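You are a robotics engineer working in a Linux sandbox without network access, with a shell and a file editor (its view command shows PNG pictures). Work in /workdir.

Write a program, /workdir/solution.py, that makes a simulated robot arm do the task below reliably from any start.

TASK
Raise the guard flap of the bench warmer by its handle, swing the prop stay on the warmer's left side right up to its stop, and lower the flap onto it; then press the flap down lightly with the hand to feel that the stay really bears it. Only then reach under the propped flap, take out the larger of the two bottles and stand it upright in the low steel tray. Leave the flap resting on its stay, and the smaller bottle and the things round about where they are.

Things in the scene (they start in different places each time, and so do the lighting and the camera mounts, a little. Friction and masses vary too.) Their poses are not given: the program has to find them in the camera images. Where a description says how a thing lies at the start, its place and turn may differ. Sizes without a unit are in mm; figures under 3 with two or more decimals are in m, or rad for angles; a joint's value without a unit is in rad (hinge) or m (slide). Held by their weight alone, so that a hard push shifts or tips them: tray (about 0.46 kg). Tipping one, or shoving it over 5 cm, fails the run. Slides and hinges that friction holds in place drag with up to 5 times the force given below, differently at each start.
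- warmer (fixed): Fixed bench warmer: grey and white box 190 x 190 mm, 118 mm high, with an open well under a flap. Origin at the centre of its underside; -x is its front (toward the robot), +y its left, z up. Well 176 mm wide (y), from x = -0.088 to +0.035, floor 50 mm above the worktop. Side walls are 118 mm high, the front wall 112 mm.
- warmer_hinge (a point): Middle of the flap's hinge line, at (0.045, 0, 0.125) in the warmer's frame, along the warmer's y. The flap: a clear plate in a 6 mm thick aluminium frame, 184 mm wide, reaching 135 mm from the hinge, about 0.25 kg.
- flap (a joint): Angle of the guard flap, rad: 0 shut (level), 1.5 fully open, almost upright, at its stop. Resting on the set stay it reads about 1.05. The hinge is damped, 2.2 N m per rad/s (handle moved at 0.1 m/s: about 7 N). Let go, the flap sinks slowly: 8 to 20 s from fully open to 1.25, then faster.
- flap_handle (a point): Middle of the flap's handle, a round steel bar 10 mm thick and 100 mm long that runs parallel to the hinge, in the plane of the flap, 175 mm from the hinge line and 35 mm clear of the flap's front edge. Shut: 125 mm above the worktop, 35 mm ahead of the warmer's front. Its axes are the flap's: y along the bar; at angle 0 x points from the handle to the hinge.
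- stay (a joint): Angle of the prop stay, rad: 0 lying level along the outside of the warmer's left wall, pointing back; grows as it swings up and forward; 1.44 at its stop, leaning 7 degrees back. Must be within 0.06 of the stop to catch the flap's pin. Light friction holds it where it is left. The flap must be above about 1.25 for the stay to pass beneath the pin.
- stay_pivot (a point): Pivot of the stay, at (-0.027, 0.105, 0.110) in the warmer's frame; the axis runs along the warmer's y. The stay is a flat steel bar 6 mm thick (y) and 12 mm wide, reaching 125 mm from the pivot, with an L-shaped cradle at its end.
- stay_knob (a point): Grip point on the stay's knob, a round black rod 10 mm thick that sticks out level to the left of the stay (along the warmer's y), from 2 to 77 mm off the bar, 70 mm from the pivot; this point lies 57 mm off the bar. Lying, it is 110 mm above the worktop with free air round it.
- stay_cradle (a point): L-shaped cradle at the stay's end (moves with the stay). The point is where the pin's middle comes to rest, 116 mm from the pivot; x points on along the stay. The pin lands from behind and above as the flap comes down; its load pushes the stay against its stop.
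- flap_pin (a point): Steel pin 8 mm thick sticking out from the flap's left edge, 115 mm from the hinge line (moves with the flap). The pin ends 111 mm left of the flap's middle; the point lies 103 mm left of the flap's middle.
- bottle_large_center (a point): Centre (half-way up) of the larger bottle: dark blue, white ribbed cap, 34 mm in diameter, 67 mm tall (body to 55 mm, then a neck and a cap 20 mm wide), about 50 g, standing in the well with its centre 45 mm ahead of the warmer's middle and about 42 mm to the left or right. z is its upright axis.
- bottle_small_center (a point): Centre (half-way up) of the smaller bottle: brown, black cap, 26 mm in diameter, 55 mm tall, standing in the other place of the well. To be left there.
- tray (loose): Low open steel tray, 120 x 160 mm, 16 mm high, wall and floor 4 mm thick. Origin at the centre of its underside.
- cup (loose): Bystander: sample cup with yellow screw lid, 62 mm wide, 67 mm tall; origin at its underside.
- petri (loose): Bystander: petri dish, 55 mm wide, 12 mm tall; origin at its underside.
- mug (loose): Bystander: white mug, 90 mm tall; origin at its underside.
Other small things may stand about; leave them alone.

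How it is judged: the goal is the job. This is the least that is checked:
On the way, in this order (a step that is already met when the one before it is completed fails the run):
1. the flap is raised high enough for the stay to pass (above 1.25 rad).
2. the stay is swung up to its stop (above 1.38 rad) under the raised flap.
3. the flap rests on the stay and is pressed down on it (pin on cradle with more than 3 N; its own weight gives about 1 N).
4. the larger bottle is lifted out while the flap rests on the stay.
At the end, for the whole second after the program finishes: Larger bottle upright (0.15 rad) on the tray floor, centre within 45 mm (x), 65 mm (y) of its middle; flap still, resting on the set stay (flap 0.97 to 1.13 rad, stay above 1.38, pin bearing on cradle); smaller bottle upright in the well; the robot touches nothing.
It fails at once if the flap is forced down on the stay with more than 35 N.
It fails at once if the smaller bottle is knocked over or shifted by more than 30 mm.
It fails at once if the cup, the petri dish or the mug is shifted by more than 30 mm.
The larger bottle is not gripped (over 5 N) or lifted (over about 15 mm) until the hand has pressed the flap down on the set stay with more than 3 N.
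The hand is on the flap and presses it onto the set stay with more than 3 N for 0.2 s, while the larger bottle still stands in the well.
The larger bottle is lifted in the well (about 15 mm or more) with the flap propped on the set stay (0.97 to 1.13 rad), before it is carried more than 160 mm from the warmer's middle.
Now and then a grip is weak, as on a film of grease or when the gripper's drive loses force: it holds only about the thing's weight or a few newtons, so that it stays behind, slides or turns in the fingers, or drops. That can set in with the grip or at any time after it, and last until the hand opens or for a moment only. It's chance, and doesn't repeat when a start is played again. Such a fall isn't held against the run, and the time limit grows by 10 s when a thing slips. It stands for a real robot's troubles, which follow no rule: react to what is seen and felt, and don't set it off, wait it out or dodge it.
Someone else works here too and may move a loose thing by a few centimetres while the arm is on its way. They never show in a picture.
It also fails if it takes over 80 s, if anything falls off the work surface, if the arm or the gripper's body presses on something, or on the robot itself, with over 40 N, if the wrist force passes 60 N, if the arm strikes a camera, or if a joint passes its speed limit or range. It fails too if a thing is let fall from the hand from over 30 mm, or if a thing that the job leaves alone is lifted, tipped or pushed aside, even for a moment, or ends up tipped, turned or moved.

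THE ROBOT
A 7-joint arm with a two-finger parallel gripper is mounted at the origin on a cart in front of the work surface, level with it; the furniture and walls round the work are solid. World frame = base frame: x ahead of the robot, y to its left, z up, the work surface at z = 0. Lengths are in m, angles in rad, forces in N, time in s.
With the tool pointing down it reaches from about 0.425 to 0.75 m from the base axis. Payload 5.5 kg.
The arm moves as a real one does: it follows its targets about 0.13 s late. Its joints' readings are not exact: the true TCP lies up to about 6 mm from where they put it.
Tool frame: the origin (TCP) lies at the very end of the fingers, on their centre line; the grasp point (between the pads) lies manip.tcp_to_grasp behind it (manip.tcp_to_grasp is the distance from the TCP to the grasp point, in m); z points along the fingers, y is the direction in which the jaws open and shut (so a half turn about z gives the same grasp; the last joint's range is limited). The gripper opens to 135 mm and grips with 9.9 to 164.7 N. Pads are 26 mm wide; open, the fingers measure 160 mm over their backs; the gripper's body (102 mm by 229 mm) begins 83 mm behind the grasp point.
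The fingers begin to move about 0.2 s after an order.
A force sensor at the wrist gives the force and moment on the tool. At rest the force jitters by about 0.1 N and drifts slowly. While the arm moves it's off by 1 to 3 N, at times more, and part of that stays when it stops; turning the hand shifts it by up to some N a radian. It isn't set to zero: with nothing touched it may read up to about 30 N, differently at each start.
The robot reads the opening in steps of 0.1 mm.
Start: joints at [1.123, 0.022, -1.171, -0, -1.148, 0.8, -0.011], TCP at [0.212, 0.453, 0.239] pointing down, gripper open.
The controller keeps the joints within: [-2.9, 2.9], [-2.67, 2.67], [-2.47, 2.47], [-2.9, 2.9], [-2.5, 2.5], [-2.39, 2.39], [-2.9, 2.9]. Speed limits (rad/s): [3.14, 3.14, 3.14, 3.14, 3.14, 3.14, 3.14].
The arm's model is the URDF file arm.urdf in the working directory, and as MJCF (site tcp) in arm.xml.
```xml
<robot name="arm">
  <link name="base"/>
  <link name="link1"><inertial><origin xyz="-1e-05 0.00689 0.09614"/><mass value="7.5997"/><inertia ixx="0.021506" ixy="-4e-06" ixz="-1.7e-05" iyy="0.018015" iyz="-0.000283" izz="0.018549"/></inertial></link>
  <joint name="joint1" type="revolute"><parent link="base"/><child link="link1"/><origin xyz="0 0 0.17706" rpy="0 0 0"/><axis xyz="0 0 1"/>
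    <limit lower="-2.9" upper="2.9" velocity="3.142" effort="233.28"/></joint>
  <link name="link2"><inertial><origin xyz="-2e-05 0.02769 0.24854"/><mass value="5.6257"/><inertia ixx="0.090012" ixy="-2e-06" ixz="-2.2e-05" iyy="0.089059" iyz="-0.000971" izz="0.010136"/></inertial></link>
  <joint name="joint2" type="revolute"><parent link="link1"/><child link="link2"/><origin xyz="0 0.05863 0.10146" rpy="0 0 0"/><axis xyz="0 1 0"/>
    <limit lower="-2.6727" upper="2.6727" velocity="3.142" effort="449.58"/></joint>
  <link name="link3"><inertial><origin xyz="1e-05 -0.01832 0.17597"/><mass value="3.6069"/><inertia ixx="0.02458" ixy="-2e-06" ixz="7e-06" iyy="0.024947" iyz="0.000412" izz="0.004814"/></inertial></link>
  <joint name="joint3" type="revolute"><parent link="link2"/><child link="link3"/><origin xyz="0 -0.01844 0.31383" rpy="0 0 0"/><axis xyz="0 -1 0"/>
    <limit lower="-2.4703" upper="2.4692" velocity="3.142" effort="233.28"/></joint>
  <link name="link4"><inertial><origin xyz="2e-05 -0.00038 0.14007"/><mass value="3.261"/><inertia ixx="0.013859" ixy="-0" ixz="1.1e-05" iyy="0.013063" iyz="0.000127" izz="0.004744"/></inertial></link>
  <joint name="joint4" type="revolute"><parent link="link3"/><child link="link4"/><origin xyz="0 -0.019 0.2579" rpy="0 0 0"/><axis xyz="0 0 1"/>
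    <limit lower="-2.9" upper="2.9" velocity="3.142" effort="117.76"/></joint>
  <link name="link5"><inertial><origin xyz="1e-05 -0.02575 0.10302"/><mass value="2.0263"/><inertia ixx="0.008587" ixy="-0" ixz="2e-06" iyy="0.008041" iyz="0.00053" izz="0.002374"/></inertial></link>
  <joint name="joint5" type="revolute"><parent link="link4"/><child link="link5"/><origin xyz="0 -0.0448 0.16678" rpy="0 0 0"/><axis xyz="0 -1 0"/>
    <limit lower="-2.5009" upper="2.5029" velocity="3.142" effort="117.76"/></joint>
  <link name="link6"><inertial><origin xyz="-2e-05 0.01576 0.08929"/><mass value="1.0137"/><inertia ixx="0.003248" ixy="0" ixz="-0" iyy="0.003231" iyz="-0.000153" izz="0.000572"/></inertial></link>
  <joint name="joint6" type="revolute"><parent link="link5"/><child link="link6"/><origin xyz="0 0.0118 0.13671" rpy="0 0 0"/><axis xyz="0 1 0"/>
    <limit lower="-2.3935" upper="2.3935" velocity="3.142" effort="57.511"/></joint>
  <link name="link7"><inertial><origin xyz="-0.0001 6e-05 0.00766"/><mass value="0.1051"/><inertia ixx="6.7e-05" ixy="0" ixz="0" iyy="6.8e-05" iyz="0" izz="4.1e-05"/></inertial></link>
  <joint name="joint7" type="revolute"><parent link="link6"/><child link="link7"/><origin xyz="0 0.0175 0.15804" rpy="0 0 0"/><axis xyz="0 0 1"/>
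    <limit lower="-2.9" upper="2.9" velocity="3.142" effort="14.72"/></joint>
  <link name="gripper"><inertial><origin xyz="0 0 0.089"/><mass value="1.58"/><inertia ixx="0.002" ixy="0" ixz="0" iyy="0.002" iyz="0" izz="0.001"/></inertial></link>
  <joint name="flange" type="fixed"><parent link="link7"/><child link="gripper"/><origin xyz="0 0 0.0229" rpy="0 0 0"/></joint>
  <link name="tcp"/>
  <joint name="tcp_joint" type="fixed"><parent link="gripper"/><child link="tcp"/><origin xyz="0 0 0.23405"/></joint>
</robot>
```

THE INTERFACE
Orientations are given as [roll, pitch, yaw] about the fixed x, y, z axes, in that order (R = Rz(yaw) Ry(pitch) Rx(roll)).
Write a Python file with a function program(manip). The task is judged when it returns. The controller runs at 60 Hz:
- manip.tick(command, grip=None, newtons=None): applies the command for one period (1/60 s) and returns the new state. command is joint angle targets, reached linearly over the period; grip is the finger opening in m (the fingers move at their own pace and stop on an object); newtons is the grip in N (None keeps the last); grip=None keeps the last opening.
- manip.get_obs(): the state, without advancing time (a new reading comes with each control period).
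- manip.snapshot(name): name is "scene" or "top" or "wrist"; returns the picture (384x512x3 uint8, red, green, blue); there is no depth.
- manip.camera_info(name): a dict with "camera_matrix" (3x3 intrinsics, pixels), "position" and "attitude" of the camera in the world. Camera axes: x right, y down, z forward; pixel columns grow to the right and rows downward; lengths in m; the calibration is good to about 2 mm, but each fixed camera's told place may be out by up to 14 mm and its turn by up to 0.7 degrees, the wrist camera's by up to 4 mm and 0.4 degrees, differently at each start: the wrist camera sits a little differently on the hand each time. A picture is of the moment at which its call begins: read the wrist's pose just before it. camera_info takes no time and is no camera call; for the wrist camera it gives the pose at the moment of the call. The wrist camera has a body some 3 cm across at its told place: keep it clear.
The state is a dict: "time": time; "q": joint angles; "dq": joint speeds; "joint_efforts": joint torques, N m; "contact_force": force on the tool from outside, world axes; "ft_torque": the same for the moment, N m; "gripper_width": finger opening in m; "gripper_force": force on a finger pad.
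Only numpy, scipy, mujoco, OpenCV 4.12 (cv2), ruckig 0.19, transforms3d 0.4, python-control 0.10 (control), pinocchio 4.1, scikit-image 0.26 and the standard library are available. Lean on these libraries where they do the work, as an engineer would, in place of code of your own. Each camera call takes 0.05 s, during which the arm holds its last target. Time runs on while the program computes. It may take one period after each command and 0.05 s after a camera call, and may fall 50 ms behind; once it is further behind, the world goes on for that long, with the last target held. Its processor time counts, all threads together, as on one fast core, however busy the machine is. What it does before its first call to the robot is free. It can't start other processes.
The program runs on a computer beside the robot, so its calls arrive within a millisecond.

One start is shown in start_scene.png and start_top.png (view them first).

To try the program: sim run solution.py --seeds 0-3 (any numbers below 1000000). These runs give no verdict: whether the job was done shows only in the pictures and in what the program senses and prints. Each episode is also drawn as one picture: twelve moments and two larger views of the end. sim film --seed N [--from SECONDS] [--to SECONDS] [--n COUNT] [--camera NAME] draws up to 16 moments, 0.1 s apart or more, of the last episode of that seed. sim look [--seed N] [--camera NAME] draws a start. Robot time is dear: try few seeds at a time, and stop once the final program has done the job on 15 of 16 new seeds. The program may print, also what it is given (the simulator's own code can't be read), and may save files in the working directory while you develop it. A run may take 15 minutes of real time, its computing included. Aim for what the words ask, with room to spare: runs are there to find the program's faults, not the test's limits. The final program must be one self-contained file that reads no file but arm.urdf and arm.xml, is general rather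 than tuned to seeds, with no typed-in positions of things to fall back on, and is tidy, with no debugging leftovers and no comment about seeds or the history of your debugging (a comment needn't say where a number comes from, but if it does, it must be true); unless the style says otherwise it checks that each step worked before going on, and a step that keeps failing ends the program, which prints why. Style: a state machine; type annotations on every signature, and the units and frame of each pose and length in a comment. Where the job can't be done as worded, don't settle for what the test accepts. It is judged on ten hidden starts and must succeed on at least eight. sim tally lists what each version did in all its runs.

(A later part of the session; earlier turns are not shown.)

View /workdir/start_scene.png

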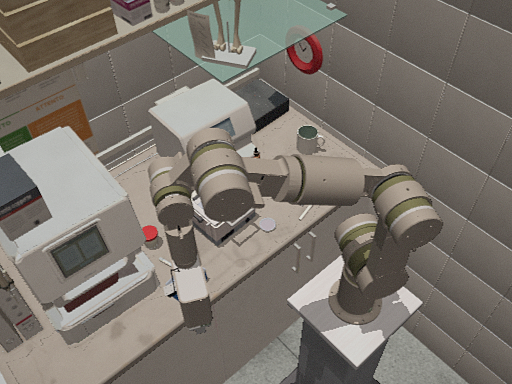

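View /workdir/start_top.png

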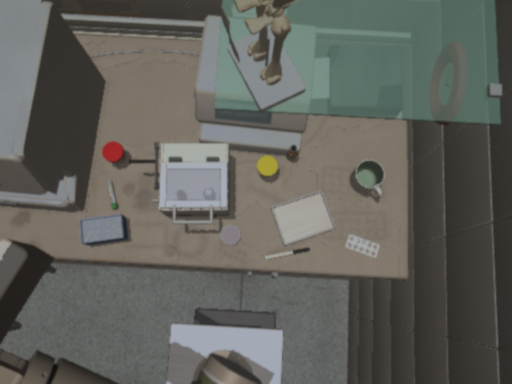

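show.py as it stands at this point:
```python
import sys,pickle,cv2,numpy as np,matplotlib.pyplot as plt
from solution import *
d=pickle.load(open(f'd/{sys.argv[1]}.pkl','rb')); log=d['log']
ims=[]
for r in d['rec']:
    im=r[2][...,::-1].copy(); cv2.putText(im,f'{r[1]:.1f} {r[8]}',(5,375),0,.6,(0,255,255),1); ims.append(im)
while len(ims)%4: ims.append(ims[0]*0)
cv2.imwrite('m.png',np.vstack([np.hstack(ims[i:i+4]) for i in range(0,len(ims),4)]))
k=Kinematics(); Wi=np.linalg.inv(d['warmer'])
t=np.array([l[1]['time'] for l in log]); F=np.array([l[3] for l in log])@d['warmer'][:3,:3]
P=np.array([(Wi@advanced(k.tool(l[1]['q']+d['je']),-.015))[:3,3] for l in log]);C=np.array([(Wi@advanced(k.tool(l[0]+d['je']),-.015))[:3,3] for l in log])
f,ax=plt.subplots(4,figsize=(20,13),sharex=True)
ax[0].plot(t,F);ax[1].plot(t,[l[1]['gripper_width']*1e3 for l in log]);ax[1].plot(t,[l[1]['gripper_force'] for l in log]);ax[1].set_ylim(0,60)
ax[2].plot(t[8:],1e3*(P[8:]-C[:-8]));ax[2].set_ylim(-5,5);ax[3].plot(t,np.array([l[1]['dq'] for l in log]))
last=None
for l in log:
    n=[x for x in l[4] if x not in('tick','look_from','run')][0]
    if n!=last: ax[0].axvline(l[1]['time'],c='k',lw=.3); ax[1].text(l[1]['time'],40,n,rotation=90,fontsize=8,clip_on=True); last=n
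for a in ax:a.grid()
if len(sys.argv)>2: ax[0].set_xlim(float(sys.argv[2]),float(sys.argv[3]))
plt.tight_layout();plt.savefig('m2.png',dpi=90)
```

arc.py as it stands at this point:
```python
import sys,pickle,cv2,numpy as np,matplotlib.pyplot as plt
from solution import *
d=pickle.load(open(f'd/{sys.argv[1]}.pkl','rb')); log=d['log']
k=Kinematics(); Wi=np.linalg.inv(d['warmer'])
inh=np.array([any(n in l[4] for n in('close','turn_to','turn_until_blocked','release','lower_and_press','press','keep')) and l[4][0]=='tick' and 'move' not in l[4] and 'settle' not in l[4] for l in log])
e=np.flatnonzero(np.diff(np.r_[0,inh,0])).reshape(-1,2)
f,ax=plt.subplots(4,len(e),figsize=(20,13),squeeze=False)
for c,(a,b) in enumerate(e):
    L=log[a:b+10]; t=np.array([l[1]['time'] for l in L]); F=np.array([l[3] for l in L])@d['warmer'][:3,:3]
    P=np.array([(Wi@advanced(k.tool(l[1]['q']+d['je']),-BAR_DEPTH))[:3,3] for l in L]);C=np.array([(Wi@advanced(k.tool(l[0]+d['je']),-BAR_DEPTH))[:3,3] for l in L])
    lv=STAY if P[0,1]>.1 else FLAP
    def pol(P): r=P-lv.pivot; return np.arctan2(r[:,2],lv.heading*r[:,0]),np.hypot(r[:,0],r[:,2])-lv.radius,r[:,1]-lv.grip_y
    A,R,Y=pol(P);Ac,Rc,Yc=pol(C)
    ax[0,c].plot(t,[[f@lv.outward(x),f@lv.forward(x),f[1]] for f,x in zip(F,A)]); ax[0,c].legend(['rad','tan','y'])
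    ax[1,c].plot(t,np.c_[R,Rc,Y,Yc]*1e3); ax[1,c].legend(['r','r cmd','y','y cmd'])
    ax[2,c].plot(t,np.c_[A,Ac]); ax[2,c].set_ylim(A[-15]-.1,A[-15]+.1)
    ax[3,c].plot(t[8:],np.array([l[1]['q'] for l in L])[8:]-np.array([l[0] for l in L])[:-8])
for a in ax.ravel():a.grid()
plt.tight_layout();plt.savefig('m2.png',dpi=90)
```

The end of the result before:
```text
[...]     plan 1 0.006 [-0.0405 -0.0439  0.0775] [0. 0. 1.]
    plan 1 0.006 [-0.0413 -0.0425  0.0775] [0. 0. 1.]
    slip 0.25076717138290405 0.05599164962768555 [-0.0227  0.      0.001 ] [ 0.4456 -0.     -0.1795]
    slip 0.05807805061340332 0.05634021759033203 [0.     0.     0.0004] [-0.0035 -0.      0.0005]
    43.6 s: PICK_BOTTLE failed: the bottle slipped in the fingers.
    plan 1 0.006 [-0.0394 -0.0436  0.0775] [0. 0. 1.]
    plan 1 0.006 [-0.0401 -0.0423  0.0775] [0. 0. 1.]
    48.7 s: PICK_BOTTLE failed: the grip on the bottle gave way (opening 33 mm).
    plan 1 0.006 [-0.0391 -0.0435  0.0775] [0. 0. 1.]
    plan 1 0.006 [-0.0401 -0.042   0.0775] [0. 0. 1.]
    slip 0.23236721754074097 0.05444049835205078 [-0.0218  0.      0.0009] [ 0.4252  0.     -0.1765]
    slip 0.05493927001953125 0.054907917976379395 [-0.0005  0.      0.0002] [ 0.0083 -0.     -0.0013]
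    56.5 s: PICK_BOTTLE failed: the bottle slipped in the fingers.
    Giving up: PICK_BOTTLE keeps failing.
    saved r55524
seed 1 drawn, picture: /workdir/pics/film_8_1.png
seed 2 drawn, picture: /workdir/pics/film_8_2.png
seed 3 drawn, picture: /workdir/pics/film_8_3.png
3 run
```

```bash
cd /workdir; python show.py r84386; cp m.png a1.png; cp m2.png a2.png; python show.py r55524 30 50; cp m.png b1.png; cp m2.png b2.png; python arc.py r84386
```

View /workdir/a1.png

View /workdir/a2.png

View /workdir/b1.png

View /workdir/b2.png

View /workdir/m2.png

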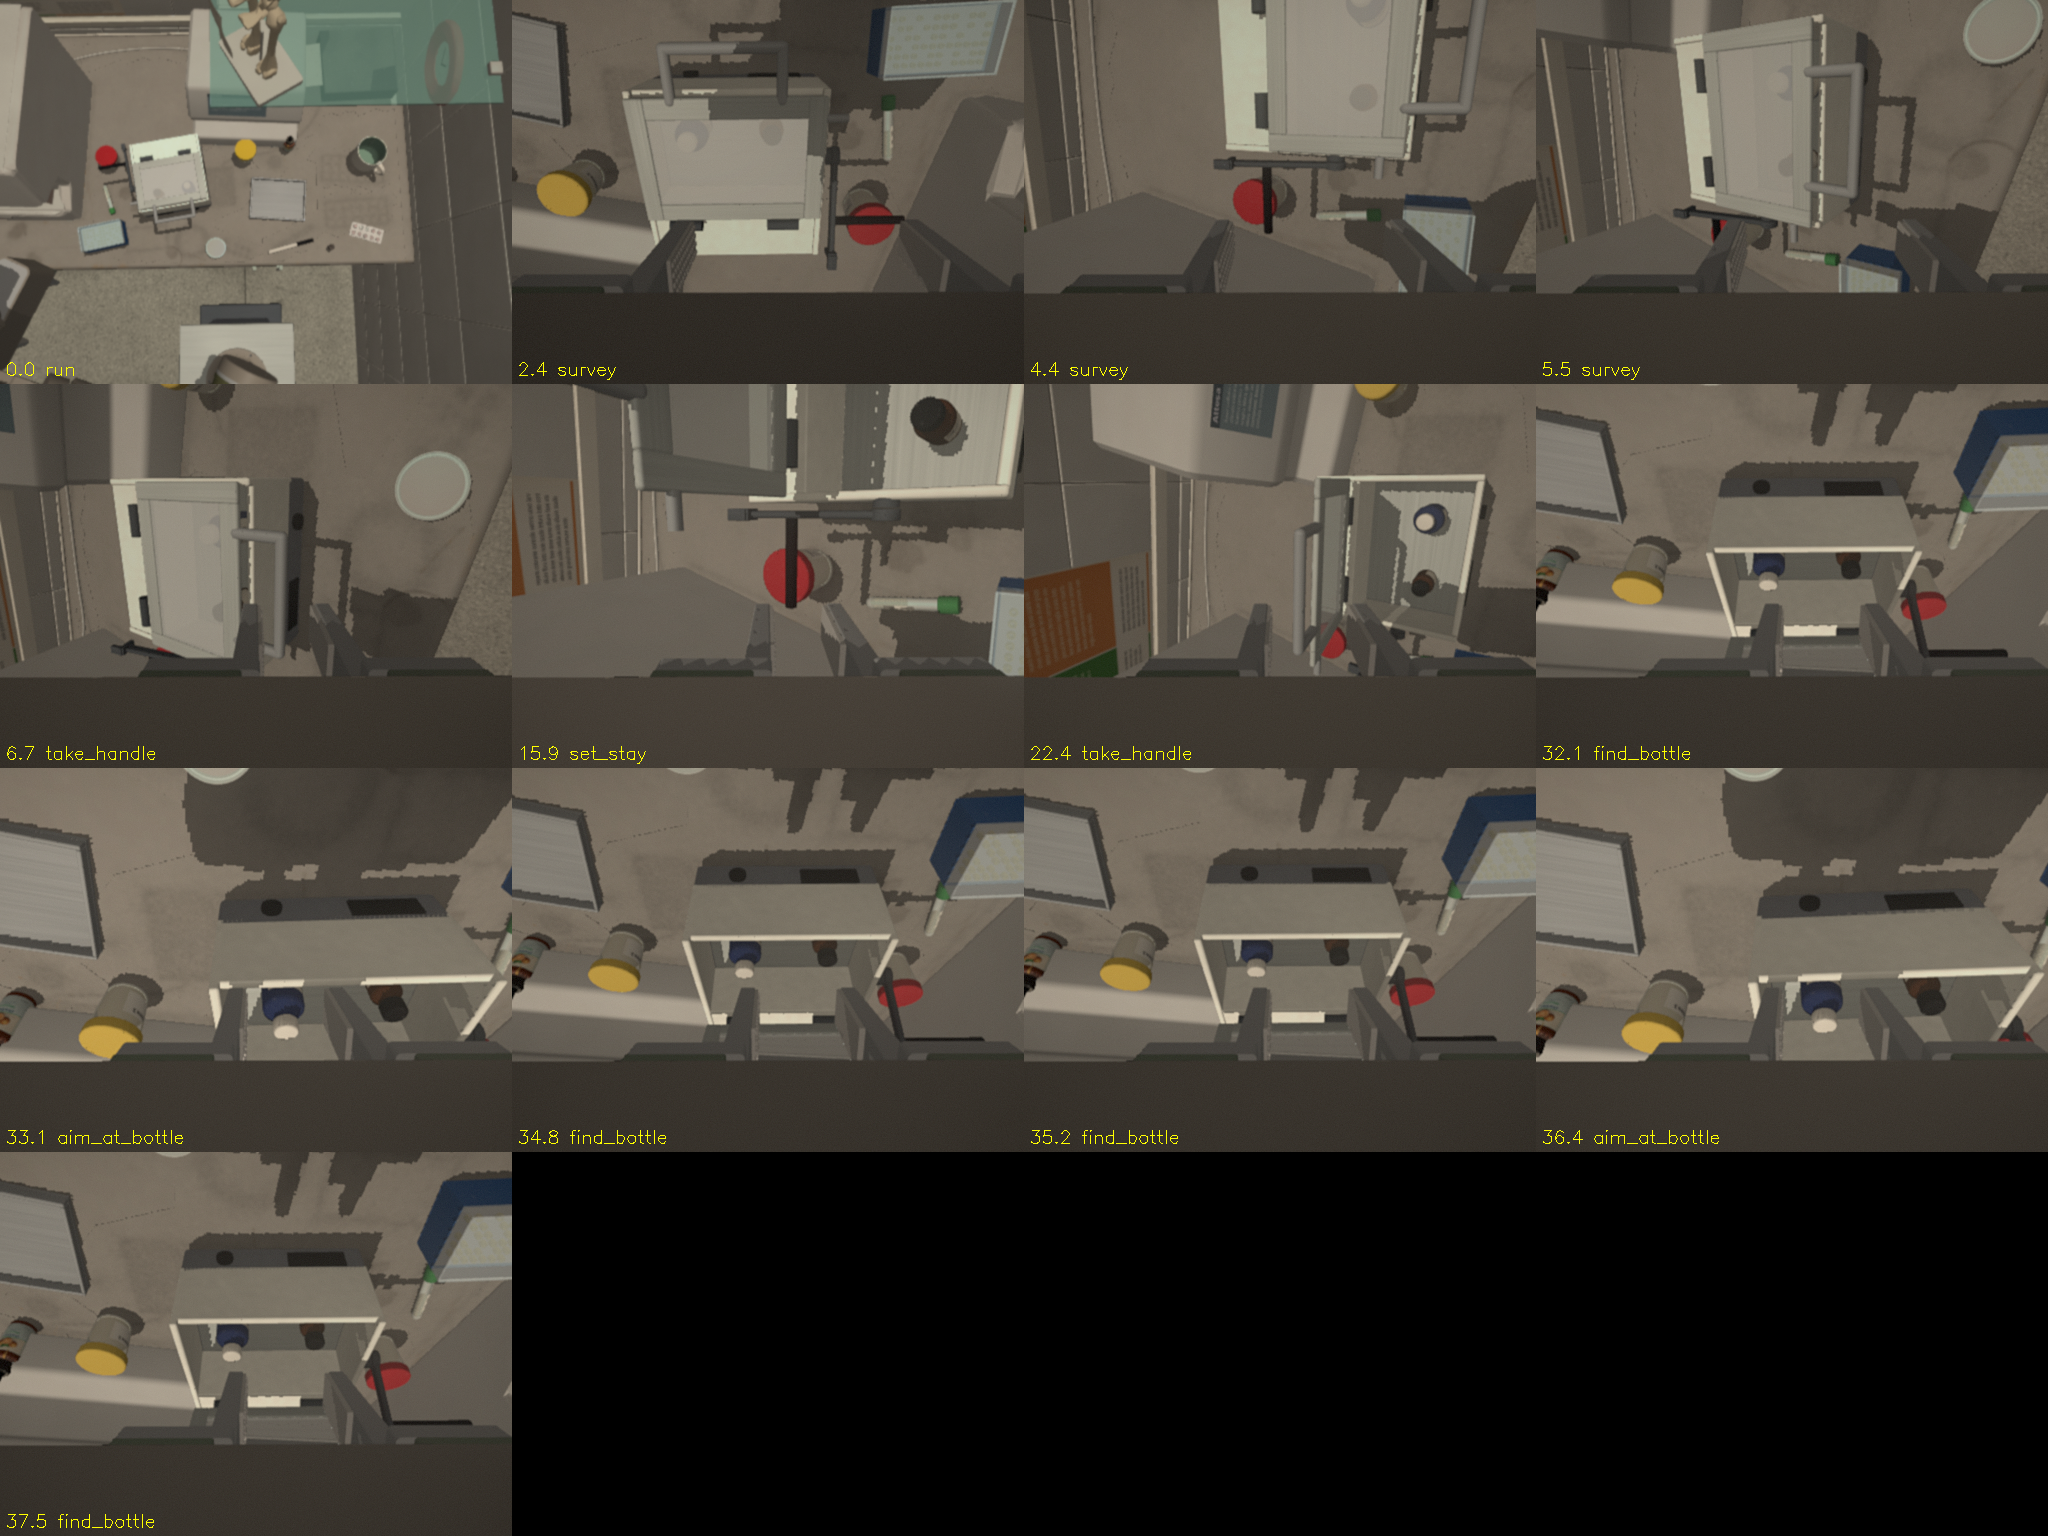

